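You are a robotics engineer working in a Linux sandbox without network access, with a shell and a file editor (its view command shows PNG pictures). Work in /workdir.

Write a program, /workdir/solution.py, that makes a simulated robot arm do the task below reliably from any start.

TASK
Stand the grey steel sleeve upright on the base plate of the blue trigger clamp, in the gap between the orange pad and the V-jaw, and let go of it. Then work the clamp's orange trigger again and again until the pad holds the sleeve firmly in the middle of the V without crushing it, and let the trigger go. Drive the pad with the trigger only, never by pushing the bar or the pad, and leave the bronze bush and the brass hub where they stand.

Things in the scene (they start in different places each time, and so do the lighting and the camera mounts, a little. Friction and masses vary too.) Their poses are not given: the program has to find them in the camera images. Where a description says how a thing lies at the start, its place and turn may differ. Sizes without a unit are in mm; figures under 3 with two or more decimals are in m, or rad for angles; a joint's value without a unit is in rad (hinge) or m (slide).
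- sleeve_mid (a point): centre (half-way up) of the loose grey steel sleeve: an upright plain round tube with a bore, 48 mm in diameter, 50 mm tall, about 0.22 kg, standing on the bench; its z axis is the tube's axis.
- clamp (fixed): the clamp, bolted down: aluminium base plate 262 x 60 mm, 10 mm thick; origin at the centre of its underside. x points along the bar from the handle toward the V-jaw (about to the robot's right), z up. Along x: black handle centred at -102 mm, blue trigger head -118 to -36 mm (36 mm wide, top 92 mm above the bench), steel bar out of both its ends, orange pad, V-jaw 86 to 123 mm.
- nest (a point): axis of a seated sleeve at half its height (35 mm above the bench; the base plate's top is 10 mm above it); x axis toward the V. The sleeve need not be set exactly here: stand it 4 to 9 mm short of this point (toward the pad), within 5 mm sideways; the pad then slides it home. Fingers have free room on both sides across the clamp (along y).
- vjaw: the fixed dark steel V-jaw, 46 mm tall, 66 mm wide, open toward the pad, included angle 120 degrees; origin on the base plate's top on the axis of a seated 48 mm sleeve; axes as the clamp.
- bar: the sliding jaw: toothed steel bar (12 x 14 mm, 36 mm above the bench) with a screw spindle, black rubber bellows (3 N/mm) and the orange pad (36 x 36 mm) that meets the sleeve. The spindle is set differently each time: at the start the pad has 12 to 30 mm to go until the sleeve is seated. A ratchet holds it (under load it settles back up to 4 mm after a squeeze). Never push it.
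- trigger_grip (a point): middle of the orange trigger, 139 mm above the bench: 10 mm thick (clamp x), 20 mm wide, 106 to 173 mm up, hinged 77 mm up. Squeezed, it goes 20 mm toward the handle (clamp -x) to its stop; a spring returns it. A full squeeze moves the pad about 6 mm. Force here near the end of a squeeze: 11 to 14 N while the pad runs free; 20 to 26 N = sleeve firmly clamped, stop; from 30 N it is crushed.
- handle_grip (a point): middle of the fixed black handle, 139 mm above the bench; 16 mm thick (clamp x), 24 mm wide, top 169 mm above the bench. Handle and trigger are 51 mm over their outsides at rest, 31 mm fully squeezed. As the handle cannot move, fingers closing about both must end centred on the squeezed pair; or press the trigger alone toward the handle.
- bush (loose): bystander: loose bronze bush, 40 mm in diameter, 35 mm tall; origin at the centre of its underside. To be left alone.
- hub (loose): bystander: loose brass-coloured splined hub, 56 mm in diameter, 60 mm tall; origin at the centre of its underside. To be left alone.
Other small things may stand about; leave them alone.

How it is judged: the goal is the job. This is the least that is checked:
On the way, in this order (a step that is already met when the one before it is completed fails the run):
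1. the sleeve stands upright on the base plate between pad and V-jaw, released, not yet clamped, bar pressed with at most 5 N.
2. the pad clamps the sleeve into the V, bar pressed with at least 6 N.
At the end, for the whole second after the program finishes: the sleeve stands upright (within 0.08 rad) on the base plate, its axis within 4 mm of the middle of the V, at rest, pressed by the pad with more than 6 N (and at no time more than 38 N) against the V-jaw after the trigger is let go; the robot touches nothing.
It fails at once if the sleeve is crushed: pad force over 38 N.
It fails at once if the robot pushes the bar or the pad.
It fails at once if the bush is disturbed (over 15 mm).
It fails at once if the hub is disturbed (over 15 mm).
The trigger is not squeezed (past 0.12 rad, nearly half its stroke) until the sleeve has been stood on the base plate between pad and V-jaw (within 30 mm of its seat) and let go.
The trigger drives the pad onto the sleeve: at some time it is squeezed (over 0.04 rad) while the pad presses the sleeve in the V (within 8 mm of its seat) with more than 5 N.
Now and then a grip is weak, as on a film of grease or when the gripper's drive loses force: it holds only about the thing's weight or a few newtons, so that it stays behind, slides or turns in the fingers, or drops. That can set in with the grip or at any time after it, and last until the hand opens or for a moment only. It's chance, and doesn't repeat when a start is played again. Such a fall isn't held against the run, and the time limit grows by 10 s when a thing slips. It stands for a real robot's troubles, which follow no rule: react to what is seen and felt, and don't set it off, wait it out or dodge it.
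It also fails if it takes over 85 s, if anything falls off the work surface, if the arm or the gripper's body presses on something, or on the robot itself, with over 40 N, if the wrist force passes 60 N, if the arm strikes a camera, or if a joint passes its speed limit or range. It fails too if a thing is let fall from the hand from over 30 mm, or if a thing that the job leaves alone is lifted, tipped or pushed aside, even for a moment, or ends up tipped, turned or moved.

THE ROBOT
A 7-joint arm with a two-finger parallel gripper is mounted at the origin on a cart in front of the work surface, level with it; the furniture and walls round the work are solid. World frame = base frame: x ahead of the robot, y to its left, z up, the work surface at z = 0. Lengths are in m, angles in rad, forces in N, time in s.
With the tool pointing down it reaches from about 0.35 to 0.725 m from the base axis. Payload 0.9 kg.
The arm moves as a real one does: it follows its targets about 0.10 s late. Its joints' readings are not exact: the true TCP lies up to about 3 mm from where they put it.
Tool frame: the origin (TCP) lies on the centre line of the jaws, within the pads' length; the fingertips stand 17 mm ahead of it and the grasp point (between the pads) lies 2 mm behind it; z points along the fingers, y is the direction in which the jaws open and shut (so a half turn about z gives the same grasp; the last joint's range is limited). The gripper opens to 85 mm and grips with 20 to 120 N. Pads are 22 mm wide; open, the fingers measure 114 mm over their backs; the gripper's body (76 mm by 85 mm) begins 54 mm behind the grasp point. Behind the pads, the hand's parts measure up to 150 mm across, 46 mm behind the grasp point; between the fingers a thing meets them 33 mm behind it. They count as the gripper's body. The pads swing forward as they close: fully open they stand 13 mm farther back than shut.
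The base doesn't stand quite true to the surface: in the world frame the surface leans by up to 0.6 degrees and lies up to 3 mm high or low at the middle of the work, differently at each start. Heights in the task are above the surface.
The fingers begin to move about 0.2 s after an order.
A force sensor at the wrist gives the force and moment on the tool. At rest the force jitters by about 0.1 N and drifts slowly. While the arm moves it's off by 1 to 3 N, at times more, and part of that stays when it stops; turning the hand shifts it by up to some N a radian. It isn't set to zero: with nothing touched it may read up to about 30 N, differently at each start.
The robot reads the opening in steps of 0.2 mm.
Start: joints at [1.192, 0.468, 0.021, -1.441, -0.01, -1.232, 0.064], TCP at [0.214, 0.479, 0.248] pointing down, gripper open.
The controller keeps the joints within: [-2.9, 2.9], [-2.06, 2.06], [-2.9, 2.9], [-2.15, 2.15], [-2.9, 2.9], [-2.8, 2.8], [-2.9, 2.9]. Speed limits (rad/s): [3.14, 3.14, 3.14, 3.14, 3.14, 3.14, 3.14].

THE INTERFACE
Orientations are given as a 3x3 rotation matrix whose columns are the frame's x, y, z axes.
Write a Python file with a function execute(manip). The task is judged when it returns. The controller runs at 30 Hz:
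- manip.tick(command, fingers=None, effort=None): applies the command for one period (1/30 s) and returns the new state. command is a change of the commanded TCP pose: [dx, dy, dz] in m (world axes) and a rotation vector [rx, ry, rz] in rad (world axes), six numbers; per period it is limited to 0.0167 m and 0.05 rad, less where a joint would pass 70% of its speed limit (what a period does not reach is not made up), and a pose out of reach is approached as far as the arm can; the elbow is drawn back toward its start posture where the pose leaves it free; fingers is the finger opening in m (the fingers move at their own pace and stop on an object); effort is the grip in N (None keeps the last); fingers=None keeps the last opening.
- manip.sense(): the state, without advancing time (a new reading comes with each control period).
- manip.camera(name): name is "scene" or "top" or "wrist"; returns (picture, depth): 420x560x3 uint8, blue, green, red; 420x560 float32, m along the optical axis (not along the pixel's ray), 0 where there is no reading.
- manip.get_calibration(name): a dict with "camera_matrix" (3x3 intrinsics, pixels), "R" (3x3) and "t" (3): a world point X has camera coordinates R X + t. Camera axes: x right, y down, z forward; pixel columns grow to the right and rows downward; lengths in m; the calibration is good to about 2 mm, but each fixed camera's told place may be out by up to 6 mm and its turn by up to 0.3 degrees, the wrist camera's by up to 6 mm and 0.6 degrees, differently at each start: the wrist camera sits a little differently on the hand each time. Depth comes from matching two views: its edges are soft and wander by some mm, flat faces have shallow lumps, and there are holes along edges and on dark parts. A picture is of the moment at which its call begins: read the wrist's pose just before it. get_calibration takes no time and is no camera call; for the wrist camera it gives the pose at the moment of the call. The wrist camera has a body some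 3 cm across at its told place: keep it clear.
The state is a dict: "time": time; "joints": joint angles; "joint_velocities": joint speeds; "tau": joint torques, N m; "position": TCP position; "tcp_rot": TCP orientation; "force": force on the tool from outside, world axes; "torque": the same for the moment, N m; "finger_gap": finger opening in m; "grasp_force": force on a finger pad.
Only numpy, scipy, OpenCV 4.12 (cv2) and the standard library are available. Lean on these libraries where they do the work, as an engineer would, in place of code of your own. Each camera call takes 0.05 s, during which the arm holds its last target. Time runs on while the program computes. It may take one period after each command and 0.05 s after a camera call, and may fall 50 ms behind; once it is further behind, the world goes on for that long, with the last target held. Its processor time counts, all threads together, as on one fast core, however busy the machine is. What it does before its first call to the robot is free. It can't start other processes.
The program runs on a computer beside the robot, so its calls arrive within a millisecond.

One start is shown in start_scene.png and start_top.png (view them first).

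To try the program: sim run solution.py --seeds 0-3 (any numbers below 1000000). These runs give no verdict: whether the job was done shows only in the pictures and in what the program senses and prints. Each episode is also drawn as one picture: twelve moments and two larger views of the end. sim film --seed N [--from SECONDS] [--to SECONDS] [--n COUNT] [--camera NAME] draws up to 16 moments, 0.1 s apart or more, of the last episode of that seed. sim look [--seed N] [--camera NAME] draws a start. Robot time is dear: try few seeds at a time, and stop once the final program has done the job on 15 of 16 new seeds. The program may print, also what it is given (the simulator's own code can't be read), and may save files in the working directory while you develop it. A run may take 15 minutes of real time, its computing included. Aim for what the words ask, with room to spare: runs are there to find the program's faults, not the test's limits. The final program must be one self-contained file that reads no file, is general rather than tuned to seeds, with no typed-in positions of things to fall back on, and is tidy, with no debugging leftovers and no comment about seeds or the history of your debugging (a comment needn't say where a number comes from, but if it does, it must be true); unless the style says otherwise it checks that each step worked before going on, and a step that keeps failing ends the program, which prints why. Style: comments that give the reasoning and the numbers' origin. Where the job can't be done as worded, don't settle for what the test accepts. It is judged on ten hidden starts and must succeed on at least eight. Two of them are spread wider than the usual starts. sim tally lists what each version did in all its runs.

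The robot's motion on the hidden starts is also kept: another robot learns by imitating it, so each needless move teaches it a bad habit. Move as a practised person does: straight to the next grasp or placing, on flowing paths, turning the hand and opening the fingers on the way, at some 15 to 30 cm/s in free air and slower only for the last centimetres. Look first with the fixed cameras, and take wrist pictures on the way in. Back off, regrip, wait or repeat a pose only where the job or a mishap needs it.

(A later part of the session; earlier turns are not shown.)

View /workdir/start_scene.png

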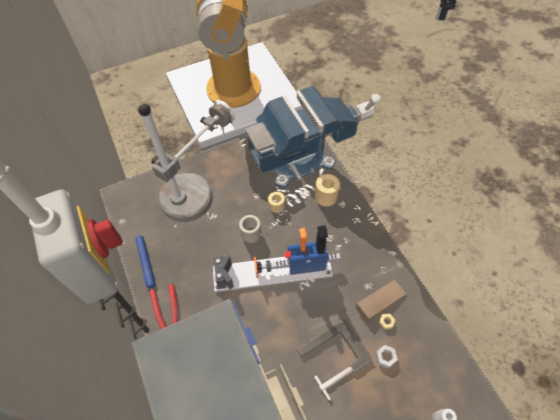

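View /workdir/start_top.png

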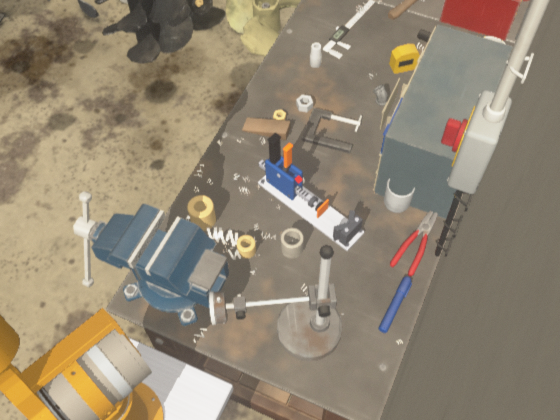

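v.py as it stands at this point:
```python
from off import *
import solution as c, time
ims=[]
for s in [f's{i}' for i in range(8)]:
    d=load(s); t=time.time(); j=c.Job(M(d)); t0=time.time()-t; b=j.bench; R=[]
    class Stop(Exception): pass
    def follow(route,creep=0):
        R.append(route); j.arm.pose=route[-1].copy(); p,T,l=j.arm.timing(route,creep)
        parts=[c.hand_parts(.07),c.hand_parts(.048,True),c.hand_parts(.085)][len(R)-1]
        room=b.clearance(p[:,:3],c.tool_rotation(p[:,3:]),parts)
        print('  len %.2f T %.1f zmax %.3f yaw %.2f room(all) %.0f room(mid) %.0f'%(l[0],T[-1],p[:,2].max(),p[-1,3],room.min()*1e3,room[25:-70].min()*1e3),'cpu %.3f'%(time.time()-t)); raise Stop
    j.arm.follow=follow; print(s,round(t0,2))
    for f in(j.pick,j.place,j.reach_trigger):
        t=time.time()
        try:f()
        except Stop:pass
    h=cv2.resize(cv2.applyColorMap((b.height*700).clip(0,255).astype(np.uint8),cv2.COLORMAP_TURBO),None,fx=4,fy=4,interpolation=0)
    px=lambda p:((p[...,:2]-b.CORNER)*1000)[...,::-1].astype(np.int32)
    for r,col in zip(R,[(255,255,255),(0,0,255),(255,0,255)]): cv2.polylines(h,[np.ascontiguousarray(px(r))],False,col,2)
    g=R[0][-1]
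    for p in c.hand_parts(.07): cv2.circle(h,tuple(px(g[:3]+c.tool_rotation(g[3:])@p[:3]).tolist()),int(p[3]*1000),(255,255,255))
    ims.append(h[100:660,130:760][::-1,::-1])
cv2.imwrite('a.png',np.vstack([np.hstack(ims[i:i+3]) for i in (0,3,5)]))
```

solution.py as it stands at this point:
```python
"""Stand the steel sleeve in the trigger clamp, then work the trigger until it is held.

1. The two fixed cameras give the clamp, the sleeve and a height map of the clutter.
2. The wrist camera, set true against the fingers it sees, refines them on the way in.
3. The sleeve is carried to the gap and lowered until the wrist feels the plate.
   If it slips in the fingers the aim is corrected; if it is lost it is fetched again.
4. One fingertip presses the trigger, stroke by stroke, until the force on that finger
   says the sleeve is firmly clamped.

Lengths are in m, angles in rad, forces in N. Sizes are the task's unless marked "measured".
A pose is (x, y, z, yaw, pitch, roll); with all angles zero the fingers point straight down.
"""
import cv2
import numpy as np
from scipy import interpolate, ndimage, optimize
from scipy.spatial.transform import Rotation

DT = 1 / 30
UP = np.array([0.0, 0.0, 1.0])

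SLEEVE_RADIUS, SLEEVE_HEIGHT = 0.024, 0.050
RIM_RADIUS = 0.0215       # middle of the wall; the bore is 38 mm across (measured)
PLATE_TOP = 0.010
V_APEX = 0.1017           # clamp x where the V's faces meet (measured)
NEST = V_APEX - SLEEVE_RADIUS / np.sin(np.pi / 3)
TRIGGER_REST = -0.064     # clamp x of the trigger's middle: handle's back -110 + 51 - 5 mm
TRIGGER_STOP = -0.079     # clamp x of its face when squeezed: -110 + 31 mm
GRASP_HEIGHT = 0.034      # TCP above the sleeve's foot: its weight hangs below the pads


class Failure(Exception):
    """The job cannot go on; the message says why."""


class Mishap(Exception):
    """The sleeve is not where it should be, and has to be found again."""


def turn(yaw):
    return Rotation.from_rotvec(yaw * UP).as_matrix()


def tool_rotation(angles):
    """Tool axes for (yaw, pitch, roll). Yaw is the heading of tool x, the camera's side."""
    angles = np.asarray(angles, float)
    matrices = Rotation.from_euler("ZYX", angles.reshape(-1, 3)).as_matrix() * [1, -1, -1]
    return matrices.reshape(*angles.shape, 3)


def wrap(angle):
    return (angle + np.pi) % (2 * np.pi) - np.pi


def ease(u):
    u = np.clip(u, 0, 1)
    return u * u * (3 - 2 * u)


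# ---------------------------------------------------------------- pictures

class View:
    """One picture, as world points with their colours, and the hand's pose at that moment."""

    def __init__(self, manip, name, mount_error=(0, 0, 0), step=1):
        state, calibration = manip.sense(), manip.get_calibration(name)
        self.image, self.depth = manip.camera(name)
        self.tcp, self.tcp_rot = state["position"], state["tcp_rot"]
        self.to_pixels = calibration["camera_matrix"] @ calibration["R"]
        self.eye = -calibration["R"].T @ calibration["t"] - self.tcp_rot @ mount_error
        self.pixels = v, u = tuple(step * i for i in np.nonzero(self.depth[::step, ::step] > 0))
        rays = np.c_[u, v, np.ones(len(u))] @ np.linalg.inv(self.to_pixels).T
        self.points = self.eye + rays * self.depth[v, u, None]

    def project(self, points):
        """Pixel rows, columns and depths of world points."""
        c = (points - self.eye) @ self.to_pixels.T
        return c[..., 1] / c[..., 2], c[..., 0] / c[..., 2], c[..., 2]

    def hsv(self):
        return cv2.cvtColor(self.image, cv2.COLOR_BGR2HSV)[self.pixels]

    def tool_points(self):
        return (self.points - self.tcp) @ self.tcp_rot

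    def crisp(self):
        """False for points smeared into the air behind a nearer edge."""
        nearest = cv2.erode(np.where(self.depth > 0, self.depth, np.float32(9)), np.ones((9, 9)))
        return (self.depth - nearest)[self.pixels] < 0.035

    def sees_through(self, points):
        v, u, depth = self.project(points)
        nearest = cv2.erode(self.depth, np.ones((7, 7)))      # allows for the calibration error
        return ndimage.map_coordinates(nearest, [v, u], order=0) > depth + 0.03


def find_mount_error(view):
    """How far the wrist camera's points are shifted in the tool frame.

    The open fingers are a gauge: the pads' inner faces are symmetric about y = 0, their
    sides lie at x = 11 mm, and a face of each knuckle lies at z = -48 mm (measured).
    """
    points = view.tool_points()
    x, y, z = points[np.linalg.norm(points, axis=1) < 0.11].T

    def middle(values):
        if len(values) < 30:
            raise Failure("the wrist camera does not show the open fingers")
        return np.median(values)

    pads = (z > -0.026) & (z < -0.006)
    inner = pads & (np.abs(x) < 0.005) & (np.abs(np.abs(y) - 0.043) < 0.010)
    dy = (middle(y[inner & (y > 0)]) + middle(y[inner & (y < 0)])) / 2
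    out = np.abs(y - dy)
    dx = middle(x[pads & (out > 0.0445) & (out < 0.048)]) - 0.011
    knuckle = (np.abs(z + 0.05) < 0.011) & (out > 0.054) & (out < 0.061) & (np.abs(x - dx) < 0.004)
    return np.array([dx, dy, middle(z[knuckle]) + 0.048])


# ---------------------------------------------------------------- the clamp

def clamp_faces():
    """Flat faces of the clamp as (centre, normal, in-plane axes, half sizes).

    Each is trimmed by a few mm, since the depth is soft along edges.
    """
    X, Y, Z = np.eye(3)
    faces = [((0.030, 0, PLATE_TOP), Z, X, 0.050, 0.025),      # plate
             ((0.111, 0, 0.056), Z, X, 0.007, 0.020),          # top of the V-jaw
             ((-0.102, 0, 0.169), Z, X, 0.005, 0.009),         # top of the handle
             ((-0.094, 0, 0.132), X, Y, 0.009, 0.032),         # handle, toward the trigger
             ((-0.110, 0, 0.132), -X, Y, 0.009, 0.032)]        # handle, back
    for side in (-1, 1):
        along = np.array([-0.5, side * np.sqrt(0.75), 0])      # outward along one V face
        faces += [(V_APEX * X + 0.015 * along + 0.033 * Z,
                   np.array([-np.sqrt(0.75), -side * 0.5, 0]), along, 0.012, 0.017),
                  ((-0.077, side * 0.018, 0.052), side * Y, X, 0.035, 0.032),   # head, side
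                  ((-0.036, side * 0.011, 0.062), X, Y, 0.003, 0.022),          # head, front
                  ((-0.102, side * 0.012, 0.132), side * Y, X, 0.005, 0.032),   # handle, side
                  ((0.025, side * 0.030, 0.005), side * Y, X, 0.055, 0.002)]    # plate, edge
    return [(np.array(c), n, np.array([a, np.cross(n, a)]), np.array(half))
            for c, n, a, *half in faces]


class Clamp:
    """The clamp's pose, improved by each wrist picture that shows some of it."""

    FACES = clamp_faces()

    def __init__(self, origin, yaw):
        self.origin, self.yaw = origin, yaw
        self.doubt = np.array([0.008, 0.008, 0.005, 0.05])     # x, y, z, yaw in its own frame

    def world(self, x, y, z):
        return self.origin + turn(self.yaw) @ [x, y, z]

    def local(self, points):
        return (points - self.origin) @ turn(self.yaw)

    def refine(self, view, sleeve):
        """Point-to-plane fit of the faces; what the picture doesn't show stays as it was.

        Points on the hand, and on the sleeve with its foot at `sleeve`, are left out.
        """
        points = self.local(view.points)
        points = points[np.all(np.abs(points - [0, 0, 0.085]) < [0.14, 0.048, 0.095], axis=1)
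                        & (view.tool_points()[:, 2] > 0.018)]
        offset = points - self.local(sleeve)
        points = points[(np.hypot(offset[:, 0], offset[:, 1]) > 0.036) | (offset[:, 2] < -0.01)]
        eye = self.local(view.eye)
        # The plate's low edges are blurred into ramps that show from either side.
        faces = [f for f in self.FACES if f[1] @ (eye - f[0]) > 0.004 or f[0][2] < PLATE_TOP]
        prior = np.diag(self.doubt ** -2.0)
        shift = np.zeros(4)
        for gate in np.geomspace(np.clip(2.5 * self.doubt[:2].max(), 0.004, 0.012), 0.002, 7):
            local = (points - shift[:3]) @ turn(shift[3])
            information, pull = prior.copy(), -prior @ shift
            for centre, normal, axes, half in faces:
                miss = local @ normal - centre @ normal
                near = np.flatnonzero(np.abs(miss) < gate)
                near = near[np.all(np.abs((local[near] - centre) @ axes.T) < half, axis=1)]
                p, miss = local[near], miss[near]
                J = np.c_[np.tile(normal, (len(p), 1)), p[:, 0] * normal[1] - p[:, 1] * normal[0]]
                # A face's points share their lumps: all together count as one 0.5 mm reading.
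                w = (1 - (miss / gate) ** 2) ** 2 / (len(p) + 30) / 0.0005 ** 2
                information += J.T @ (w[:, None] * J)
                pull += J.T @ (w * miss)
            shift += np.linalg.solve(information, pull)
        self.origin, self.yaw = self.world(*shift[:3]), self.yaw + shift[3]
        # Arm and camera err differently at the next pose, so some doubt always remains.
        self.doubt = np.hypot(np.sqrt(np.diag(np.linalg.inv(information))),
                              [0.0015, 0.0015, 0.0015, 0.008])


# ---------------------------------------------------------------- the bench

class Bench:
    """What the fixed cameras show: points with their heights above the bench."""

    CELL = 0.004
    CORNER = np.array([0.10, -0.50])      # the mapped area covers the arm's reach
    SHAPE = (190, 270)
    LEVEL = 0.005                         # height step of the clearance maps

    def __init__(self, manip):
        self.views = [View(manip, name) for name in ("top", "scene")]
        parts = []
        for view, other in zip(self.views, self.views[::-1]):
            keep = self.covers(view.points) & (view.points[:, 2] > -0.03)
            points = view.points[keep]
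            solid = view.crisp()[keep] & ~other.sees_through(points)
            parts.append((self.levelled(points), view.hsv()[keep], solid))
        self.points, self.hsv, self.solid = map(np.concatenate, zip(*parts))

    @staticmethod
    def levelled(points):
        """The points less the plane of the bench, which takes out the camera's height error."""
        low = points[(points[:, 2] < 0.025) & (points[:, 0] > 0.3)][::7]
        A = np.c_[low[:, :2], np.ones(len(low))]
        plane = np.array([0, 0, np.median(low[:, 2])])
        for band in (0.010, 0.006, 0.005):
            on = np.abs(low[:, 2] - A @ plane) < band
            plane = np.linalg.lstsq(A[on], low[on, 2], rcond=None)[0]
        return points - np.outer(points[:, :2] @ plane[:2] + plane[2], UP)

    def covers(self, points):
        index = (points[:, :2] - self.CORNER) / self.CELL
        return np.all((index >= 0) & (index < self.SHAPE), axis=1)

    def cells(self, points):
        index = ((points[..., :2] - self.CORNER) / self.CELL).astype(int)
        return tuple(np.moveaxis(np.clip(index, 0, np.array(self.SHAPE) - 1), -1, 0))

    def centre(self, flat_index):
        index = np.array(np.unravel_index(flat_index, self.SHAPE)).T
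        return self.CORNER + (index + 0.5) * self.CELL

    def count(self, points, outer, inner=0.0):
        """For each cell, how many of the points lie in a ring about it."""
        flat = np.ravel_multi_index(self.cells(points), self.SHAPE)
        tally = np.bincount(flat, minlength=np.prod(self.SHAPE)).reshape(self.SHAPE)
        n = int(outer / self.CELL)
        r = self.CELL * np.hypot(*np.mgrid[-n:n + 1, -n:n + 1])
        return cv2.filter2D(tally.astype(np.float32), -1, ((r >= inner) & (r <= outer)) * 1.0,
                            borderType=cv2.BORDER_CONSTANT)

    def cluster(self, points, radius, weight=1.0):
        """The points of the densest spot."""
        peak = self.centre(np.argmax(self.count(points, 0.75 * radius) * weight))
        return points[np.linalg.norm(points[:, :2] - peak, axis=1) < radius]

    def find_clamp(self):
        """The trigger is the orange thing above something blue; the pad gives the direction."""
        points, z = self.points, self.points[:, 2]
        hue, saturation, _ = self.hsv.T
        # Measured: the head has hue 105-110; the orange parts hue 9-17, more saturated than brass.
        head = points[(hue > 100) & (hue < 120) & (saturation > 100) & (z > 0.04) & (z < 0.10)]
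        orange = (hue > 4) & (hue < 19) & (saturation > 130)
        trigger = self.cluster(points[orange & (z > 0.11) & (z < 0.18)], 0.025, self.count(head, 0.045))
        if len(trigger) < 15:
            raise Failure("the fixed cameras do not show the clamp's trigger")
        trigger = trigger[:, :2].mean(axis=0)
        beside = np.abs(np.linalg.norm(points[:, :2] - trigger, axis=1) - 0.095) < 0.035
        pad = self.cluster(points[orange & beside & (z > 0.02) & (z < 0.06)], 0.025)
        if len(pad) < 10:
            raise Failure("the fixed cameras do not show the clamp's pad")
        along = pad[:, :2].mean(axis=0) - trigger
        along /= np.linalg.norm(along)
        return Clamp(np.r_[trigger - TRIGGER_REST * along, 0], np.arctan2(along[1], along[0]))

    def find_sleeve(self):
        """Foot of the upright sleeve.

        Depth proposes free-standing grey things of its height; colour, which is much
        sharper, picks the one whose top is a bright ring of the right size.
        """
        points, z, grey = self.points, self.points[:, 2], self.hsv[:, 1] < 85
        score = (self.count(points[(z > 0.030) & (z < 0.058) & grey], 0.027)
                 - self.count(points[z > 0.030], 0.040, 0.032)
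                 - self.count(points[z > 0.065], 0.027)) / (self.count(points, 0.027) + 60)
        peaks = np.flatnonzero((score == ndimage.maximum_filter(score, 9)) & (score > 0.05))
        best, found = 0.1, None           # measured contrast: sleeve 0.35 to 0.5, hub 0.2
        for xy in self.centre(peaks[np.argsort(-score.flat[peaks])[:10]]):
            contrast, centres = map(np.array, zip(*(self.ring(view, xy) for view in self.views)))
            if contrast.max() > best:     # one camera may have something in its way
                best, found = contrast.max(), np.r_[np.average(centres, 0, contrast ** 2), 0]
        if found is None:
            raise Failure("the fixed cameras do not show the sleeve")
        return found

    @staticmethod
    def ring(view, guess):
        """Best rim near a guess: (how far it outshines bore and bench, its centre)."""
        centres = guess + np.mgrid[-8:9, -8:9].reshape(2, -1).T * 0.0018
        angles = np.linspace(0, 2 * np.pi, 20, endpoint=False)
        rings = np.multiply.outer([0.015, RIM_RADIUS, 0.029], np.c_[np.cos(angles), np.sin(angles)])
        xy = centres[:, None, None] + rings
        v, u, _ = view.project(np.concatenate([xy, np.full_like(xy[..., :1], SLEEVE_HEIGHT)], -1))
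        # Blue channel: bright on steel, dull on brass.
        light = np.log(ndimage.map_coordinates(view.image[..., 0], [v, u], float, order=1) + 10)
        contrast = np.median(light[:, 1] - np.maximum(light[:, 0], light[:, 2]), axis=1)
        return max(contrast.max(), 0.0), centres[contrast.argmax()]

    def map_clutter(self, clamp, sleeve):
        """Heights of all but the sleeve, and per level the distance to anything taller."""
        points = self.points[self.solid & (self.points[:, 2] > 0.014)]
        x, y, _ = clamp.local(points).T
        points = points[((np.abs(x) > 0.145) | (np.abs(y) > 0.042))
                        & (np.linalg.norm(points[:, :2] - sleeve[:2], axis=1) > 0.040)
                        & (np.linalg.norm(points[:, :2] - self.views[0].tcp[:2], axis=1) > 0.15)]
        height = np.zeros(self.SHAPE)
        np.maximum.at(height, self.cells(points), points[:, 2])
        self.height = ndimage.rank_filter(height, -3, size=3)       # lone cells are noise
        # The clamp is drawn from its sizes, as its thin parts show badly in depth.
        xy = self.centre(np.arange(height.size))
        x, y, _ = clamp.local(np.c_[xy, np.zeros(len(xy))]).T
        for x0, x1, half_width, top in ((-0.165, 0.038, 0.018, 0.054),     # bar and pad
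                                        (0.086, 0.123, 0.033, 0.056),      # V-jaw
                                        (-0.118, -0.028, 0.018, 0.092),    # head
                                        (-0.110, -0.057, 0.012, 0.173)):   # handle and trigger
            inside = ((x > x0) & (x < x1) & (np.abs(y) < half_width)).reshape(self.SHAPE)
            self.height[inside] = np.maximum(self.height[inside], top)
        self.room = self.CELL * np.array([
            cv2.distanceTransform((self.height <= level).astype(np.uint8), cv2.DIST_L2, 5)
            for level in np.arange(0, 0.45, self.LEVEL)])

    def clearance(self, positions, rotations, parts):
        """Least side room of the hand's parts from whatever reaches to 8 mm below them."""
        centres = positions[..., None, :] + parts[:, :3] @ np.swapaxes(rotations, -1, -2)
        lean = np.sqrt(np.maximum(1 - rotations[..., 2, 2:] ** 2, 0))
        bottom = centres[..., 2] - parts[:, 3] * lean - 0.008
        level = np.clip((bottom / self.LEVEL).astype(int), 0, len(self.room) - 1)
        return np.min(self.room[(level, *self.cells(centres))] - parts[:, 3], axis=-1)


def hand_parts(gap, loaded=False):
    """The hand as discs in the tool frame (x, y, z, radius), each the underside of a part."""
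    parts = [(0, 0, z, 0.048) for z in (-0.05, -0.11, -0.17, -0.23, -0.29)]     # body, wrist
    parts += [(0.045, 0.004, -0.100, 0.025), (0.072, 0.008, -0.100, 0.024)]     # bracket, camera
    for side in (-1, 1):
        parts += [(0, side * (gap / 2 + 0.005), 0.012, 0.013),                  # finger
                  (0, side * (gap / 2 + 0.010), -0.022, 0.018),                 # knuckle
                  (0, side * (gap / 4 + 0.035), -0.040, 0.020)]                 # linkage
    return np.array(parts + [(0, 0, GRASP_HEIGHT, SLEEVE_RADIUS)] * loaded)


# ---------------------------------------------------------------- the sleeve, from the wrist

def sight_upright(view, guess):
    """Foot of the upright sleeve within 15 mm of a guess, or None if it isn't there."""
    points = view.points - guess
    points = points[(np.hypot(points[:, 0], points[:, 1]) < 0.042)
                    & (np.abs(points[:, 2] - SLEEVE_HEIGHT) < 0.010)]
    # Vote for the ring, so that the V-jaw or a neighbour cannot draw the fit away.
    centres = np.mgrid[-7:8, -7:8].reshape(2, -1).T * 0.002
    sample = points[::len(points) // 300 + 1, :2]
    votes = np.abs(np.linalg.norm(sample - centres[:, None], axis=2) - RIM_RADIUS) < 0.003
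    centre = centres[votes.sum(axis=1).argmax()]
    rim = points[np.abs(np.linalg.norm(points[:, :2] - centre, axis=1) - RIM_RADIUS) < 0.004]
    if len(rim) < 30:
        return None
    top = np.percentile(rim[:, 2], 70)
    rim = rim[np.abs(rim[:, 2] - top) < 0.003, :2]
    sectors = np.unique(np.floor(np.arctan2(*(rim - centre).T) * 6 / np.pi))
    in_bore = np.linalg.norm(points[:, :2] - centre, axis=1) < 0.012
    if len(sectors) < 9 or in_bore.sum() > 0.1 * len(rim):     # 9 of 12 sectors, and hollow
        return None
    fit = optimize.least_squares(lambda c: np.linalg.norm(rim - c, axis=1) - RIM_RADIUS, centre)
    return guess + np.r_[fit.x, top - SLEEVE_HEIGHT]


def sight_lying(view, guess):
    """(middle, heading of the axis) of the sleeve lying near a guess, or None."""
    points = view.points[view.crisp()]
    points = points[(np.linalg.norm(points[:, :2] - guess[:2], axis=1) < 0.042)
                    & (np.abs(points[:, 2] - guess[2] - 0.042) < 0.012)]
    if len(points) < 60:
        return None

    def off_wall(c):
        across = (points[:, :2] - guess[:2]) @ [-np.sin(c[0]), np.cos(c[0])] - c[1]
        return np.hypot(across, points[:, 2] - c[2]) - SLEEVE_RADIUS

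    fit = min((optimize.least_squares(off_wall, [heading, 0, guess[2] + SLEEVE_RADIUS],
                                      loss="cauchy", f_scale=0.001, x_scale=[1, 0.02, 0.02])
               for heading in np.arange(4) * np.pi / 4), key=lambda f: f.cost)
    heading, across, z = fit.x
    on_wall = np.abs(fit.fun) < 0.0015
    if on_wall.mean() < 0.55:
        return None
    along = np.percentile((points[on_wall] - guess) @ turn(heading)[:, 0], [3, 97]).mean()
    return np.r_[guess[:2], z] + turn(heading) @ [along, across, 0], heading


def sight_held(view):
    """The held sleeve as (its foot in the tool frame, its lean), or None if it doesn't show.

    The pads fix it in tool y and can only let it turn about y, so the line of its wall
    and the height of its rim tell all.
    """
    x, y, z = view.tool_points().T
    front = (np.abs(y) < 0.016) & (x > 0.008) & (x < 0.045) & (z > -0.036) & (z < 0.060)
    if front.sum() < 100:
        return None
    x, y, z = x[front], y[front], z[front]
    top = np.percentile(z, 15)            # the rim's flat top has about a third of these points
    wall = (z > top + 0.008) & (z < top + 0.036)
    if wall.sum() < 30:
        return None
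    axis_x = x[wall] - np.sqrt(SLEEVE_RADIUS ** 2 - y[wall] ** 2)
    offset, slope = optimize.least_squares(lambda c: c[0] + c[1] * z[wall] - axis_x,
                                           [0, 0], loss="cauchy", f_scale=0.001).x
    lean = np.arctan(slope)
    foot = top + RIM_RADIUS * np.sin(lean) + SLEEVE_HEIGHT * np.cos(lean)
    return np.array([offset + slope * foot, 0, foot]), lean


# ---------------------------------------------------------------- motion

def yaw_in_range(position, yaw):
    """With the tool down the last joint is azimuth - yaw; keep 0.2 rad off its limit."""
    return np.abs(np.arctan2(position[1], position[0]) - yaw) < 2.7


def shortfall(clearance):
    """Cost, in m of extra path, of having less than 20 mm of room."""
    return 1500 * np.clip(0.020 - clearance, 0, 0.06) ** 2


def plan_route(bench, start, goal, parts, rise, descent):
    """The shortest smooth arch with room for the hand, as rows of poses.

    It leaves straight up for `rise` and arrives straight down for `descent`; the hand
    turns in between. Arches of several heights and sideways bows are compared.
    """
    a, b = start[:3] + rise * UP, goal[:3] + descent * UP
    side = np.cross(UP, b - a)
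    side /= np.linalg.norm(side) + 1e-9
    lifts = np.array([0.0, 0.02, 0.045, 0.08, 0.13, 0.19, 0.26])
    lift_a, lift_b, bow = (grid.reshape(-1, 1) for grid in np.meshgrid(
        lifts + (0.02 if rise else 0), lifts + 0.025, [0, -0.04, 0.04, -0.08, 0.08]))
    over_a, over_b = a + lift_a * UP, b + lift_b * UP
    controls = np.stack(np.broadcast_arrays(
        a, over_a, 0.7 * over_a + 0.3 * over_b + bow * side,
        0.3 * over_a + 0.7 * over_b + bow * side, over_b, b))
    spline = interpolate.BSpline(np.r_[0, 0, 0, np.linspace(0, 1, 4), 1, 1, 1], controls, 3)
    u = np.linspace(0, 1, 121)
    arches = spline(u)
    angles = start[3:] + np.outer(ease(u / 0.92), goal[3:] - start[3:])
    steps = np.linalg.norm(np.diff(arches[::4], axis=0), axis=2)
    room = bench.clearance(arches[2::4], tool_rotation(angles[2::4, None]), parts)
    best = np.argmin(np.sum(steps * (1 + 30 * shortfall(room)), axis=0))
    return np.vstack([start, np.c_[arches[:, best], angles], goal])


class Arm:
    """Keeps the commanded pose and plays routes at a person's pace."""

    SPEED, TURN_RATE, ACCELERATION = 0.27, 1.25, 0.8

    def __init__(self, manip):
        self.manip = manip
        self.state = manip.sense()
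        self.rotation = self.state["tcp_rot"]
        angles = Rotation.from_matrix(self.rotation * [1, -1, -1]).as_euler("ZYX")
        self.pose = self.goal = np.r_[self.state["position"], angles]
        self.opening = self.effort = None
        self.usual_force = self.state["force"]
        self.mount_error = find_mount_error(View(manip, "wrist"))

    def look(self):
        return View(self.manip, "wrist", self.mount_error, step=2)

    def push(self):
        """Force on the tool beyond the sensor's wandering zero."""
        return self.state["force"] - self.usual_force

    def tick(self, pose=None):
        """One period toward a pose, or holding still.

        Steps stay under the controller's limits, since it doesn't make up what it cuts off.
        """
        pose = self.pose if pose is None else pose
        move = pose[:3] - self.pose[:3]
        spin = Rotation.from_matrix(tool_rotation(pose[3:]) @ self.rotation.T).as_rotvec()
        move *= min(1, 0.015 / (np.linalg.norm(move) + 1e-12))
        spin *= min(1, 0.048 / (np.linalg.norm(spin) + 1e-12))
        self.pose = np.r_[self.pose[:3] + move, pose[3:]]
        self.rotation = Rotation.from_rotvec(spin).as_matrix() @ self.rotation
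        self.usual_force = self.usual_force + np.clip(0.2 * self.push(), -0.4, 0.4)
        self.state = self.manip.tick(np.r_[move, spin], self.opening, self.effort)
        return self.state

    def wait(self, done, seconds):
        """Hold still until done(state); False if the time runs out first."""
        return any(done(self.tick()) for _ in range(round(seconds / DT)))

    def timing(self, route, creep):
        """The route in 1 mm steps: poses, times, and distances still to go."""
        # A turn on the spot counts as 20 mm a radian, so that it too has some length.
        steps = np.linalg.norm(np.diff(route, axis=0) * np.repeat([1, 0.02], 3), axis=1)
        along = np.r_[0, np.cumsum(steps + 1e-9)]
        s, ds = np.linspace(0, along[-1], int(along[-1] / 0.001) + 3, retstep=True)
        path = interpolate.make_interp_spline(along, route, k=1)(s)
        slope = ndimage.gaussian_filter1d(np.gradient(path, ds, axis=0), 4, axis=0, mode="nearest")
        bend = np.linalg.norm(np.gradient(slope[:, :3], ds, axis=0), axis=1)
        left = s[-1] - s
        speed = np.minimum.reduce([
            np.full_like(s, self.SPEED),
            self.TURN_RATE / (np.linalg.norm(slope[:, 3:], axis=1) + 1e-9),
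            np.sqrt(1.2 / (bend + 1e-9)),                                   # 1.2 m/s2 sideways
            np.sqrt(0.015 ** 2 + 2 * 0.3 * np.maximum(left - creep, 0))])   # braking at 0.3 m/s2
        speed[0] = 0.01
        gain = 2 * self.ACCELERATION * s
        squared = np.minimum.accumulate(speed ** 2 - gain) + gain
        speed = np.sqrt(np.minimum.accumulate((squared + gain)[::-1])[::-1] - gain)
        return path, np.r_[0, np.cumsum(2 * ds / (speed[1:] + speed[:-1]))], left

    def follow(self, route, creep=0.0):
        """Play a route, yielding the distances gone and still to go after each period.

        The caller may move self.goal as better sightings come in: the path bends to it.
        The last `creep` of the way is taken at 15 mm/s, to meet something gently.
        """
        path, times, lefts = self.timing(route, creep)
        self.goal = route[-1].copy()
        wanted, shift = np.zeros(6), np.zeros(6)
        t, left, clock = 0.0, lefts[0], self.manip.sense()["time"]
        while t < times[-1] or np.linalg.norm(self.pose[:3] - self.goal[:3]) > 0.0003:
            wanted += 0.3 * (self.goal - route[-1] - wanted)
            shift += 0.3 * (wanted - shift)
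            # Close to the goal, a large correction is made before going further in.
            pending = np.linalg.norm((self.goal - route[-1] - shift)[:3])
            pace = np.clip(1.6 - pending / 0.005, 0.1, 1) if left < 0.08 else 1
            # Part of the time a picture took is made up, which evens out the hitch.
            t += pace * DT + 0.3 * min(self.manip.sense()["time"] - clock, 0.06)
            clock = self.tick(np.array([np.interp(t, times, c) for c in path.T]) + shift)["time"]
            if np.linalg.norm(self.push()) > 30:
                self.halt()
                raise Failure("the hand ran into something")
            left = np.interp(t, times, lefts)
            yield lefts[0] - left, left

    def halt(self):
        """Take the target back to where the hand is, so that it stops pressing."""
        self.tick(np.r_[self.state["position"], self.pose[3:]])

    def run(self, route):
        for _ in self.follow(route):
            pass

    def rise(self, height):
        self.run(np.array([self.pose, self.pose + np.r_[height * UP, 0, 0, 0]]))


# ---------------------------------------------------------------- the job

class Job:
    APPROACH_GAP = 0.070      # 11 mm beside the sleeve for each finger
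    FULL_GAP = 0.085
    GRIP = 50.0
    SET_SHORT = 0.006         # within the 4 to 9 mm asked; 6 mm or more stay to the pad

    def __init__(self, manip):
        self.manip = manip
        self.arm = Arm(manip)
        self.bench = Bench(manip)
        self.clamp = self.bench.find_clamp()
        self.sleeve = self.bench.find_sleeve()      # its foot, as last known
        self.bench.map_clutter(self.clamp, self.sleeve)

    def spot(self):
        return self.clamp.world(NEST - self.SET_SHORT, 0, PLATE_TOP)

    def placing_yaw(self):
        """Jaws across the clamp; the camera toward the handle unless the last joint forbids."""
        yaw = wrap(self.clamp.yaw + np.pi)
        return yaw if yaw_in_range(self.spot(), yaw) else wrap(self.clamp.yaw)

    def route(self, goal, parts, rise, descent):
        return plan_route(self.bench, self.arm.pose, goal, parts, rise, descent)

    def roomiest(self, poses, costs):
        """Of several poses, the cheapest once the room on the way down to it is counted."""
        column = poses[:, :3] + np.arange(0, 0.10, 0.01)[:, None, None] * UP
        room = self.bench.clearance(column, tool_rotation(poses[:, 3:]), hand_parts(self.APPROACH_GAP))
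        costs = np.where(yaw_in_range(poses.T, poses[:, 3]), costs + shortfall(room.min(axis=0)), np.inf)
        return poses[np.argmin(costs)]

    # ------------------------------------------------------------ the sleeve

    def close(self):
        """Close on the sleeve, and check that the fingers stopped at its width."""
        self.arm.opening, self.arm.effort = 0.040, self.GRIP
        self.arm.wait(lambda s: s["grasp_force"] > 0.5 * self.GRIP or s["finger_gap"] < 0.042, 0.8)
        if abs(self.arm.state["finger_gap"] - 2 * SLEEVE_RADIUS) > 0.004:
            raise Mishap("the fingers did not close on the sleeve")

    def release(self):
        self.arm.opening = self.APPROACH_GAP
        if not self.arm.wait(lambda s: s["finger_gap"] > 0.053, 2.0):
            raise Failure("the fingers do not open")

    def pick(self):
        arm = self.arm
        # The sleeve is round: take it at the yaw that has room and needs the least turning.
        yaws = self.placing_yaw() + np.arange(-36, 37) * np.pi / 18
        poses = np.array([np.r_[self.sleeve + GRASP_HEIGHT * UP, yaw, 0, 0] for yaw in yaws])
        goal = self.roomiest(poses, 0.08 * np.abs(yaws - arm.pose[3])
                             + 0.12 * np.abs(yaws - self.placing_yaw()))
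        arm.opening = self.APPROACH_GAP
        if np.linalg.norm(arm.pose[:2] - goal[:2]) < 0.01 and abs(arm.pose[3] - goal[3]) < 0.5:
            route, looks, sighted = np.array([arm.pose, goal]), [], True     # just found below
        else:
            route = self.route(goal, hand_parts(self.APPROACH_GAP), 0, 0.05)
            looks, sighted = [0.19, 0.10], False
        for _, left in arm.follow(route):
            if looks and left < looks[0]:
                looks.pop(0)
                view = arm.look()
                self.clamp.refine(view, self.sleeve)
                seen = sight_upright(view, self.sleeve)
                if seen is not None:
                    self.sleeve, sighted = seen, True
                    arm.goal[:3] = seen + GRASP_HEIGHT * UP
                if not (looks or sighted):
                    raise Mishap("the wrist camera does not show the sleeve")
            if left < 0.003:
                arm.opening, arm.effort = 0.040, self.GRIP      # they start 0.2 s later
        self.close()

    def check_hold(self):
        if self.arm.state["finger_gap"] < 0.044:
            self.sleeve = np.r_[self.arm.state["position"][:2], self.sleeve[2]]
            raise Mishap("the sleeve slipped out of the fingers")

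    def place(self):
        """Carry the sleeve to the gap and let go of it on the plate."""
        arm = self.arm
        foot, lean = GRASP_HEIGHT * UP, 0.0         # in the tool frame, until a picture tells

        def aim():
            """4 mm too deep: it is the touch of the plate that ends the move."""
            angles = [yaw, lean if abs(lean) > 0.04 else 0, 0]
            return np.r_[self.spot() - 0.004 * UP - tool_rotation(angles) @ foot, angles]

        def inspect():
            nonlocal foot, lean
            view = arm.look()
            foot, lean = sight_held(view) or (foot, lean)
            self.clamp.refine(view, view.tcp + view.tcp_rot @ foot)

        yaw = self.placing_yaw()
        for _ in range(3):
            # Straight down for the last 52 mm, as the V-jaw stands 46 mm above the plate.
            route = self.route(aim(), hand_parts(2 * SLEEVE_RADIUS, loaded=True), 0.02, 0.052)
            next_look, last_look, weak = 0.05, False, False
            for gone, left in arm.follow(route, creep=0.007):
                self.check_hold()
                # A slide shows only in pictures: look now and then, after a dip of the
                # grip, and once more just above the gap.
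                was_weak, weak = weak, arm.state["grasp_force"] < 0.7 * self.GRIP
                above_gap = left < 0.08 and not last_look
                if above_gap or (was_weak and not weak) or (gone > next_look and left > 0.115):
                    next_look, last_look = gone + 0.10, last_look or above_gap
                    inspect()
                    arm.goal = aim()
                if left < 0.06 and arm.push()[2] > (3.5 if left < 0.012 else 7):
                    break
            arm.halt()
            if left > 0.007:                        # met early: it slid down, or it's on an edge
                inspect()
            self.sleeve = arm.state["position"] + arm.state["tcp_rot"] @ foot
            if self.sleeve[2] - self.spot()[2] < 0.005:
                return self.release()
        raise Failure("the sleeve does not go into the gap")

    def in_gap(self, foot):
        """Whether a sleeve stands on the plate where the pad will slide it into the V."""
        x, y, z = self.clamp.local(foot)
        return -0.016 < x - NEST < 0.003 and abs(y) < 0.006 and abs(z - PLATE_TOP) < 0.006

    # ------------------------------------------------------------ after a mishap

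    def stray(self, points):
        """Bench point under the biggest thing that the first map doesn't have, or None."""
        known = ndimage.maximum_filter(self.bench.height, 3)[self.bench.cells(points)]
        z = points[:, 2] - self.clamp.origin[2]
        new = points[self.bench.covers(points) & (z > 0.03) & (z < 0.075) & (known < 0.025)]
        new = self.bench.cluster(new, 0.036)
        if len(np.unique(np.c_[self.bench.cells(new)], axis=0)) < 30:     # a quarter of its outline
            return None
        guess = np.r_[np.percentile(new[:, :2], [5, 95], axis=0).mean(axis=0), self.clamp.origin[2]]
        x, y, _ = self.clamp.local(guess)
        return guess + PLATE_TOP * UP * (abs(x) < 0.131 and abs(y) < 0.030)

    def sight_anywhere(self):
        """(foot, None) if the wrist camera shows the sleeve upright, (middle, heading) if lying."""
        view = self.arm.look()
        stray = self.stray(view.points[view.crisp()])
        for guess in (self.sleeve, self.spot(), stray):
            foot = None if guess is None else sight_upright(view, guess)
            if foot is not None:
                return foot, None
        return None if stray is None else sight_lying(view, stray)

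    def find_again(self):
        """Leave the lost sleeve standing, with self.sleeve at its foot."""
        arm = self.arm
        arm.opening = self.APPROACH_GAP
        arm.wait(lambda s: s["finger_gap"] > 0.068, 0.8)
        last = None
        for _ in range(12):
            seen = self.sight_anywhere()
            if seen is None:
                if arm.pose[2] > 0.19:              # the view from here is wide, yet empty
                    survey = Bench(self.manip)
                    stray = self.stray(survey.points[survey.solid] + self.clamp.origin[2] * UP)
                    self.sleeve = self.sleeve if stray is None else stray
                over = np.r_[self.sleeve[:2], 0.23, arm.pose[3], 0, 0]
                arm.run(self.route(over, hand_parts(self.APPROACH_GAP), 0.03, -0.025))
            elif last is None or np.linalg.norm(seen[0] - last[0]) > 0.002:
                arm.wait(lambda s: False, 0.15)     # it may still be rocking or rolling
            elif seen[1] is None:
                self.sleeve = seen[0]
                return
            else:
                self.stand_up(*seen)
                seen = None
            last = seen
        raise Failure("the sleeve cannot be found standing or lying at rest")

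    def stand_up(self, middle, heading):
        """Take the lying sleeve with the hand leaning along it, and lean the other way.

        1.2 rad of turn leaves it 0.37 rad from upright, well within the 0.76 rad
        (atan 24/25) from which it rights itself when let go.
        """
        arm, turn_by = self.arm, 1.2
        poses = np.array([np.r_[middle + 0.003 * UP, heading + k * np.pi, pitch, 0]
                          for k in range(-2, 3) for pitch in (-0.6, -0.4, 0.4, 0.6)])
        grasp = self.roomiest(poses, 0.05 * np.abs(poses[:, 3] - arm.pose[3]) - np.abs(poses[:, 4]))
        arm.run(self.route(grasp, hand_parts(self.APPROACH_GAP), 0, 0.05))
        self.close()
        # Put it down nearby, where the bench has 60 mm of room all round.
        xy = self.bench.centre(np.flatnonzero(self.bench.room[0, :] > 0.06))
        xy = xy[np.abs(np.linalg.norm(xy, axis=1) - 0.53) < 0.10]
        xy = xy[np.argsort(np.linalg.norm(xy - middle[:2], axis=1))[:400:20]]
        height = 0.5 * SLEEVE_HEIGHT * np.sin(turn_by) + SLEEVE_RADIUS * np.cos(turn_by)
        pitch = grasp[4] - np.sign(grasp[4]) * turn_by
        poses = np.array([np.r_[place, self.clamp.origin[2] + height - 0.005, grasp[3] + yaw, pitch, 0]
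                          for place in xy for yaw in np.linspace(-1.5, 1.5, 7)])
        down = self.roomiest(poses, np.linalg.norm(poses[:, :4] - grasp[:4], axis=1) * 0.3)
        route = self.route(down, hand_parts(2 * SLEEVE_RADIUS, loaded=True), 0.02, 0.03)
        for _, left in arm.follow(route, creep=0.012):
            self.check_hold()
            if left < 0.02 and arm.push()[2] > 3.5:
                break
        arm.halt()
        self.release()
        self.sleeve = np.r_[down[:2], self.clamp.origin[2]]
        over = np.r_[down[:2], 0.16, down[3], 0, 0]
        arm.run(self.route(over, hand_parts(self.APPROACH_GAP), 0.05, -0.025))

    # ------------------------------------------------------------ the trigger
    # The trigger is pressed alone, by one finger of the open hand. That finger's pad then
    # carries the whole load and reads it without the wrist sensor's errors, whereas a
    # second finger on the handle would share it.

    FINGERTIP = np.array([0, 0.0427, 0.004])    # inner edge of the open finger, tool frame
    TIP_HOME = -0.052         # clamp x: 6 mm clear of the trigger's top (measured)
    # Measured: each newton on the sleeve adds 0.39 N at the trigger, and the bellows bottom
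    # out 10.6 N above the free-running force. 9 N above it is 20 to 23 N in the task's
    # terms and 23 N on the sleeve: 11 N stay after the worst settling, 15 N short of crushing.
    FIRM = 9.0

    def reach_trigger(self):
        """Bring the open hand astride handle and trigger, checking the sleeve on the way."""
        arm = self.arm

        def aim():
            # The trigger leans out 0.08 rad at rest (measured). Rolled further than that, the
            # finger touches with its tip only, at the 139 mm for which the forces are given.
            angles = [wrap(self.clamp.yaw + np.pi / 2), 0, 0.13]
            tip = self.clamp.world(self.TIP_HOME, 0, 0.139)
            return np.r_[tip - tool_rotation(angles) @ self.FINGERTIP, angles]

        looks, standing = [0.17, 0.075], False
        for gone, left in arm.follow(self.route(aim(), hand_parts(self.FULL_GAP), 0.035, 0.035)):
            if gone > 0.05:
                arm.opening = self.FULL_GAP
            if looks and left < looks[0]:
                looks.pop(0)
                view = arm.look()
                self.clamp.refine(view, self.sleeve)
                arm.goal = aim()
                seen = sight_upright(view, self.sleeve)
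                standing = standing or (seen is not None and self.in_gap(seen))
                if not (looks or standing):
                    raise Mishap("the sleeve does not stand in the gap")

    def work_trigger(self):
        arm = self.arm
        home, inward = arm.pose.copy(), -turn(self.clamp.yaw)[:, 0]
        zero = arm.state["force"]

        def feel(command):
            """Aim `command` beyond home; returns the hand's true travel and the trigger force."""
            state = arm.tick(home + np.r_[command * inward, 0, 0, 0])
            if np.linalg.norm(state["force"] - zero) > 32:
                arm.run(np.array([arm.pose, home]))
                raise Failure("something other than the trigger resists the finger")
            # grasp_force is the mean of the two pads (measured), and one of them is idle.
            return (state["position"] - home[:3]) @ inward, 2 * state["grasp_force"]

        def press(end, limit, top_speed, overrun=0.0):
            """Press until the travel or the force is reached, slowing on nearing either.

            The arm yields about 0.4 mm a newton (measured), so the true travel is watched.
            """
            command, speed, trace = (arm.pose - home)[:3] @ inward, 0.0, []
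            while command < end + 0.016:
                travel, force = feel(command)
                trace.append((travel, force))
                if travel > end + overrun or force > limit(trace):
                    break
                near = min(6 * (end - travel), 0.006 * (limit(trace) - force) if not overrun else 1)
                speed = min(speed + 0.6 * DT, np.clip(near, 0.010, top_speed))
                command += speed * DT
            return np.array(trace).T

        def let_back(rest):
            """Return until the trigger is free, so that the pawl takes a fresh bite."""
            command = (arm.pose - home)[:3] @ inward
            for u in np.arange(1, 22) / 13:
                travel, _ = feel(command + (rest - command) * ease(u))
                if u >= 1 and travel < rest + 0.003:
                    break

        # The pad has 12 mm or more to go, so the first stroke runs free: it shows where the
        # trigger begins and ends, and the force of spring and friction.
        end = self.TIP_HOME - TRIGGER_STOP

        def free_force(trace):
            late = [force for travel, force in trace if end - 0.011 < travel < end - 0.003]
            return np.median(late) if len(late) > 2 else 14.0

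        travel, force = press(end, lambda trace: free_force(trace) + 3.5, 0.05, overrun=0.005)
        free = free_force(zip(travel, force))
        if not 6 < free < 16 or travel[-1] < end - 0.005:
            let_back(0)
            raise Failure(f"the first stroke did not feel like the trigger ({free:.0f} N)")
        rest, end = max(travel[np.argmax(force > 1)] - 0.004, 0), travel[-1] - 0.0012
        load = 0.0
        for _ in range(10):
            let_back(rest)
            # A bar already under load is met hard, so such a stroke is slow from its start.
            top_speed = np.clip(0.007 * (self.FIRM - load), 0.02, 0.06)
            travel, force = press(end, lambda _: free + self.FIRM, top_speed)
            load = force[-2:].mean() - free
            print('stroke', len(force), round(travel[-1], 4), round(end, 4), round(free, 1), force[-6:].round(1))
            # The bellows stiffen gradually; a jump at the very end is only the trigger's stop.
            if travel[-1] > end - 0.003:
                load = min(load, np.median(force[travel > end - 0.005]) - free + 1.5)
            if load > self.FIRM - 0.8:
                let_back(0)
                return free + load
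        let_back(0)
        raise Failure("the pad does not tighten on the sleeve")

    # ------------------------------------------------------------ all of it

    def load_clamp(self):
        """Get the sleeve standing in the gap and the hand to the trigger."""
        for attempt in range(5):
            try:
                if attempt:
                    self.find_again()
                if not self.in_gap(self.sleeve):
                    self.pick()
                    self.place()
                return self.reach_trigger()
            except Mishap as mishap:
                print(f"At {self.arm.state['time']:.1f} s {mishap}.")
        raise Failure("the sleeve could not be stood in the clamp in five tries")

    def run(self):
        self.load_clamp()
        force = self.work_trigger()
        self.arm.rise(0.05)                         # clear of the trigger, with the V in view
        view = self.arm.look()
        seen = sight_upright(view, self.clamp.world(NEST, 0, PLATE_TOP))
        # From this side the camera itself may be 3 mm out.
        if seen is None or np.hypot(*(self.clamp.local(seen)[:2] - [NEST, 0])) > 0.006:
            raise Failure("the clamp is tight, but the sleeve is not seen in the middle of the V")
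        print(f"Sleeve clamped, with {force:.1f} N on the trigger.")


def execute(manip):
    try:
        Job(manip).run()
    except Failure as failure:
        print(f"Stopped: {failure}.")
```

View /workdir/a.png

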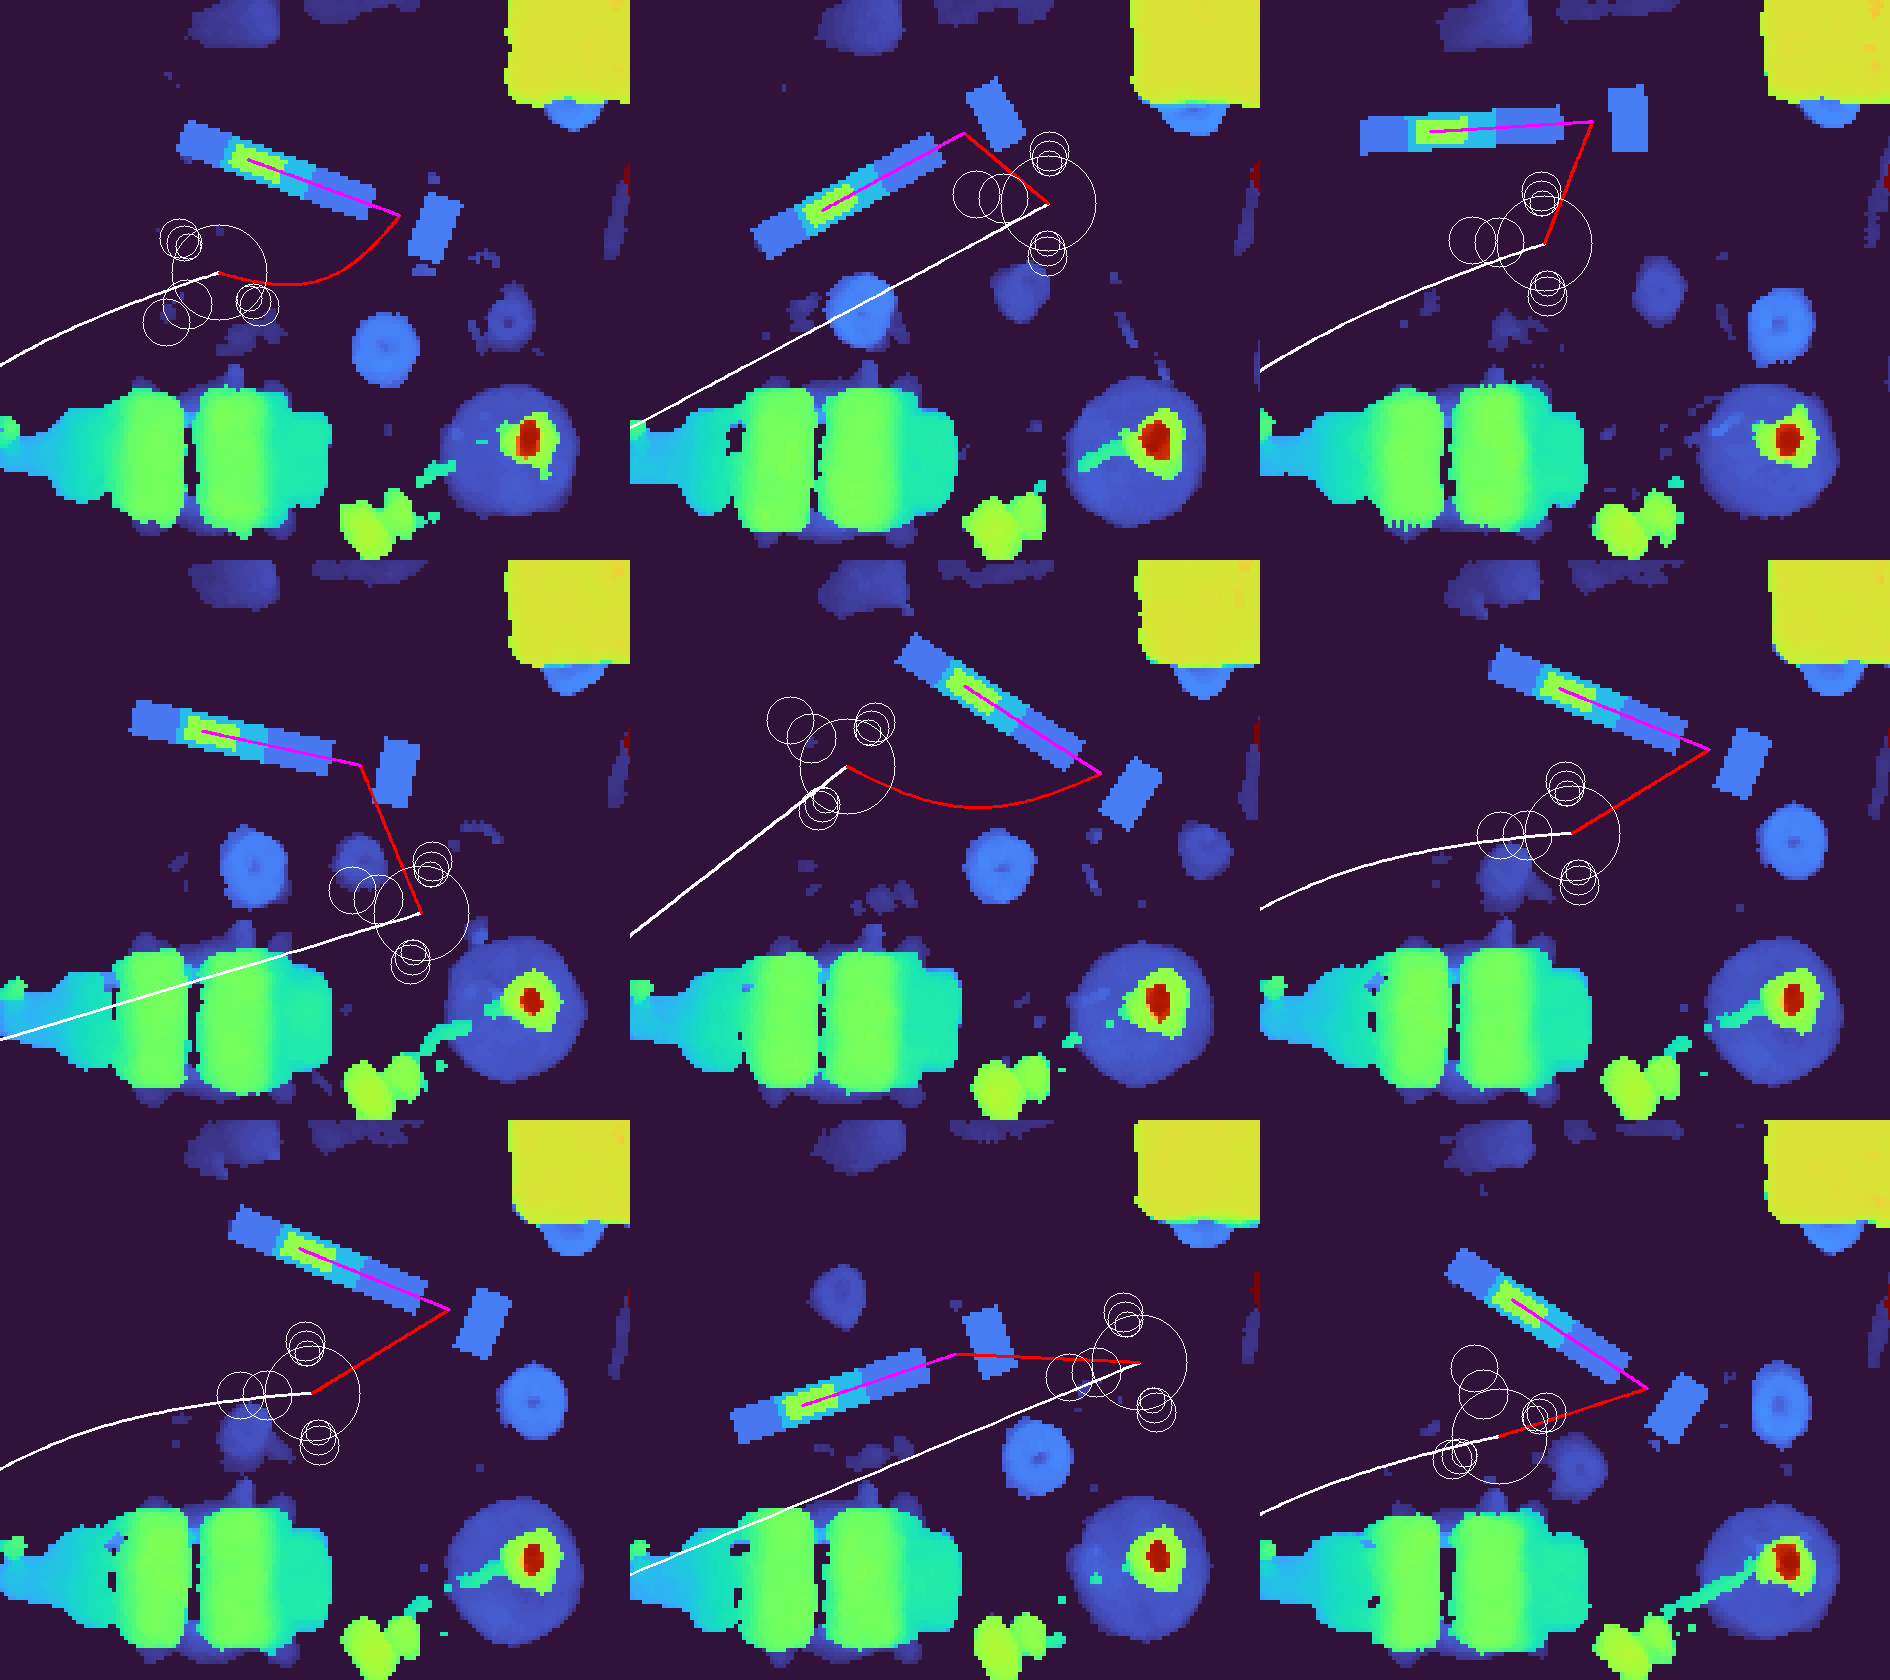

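```bash
cd /workdir; python3 - <<'E'
s=open('solution.py').read()
def rep(a,b):
    global s
    assert s.count(a)==1,a
    s=s.replace(a,b)
rep("(self.points[:, 2] > 0.014)]","(self.points[:, 2] > 0.017)]   # below the fingertips")
rep('''    for side in (-1, 1):
        parts += [(0, side * (gap / 2 + 0.005), 0.012, 0.013),                  # finger''','''    tip = 0.017 - 0.013 * (gap / 0.085) ** 2        # the pads swing back as they open
    for side in (-1, 1):
        parts += [(0, side * (gap / 2 + 0.005), tip, 0.013),                    # finger''')
rep("last 52 mm, as the V-jaw stands 46 mm above the plate.","last 60 mm, as the V-jaw stands 46 mm above the plate.")
rep("0.02, 0.052)","0.02, 0.060)")
rep("0.035, 0.035)","0.035, 0.045)")
rep('''    room = bench.clearance(arches[2::4], tool_rotation(angles[2::4, None]), parts)
    best = np.argmin(np.sum(steps * (1 + 30 * shortfall(room)), axis=0))
''','''    room = bench.clearance(arches[2::4], tool_rotation(angles[2::4, None]), parts)
    best = np.argmin(np.sum(steps * (1 + 30 * shortfall(room)), axis=0))
''')
open('solution.py','w').write(s)
E
python3 v.py
```

```text
s0 1.0
  len 0.60 T 2.8 zmax 0.248 yaw 1.22 room(all) 13 room(mid) 17 cpu 0.033
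  len 0.31 T 2.2 zmax 0.117 yaw 1.22 room(all) -2 room(mid) 17 cpu 0.028
  len 0.32 T 2.3 zmax 0.206 yaw -0.35 room(all) -4 room(mid) 13 cpu 0.027
s1 0.92
  len 0.81 T 3.6 zmax 0.256 yaw 1.55 room(all) 13 room(mid) 16 cpu 0.034
  len 0.24 T 2.0 zmax 0.119 yaw 2.07 room(all) -4 room(mid) 20 cpu 0.027
  len 0.32 T 2.3 zmax 0.206 yaw 0.50 room(all) -2 room(mid) 13 cpu 0.026
s2 0.81
  len 0.67 T 3.1 zmax 0.248 yaw 1.63 room(all) 33 room(mid) 33 cpu 0.034
  len 0.25 T 2.0 zmax 0.117 yaw 1.63 room(all) -4 room(mid) 26 cpu 0.028
  len 0.32 T 2.3 zmax 0.206 yaw 0.06 room(all) -1 room(mid) 13 cpu 0.027
s3 0.71
  len 0.78 T 3.5 zmax 0.248 yaw 1.36 room(all) 29 room(mid) 60 cpu 0.032
  len 0.28 T 2.1 zmax 0.119 yaw 1.36 room(all) -7 room(mid) 26 cpu 0.025
  len 0.32 T 2.3 zmax 0.206 yaw -0.21 room(all) -4 room(mid) 13 cpu 0.025
s4 0.52
  len 0.63 T 2.9 zmax 0.248 yaw 1.00 room(all) 21 room(mid) 21 cpu 0.028
  len 0.37 T 2.5 zmax 0.117 yaw 1.00 room(all) -4 room(mid) 15 cpu 0.026
  len 0.32 T 2.3 zmax 0.206 yaw -0.57 room(all) -2 room(mid) 12 cpu 0.024
s5 0.5
  len 0.70 T 3.2 zmax 0.248 yaw 1.71 room(all) 21 room(mid) 34 cpu 0.019
  len 0.27 T 2.1 zmax 0.117 yaw 1.18 room(all) -6 room(mid) 26 cpu 0.015
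  len 0.32 T 2.3 zmax 0.206 yaw -0.39 room(all) -2 room(mid) 13 cpu 0.014
s6 0.95
  len 0.88 T 3.8 zmax 0.248 yaw 1.90 room(all) 19 room(mid) 25 cpu 0.035
  len 0.31 T 2.2 zmax 0.119 yaw 1.90 room(all) -6 room(mid) 17 cpu 0.027
  len 0.32 T 2.3 zmax 0.206 yaw 0.33 room(all) -0 room(mid) 10 cpu 0.024
s7 0.68
  len 0.61 T 2.8 zmax 0.255 yaw 0.47 room(all) 18 room(mid) 19 cpu 0.032
  len 0.27 T 2.1 zmax 0.117 yaw 0.99 room(all) -4 room(mid) 18 cpu 0.028
  len 0.32 T 2.3 zmax 0.206 yaw -0.58 room(all) -2 room(mid) 12 cpu 0.028
```

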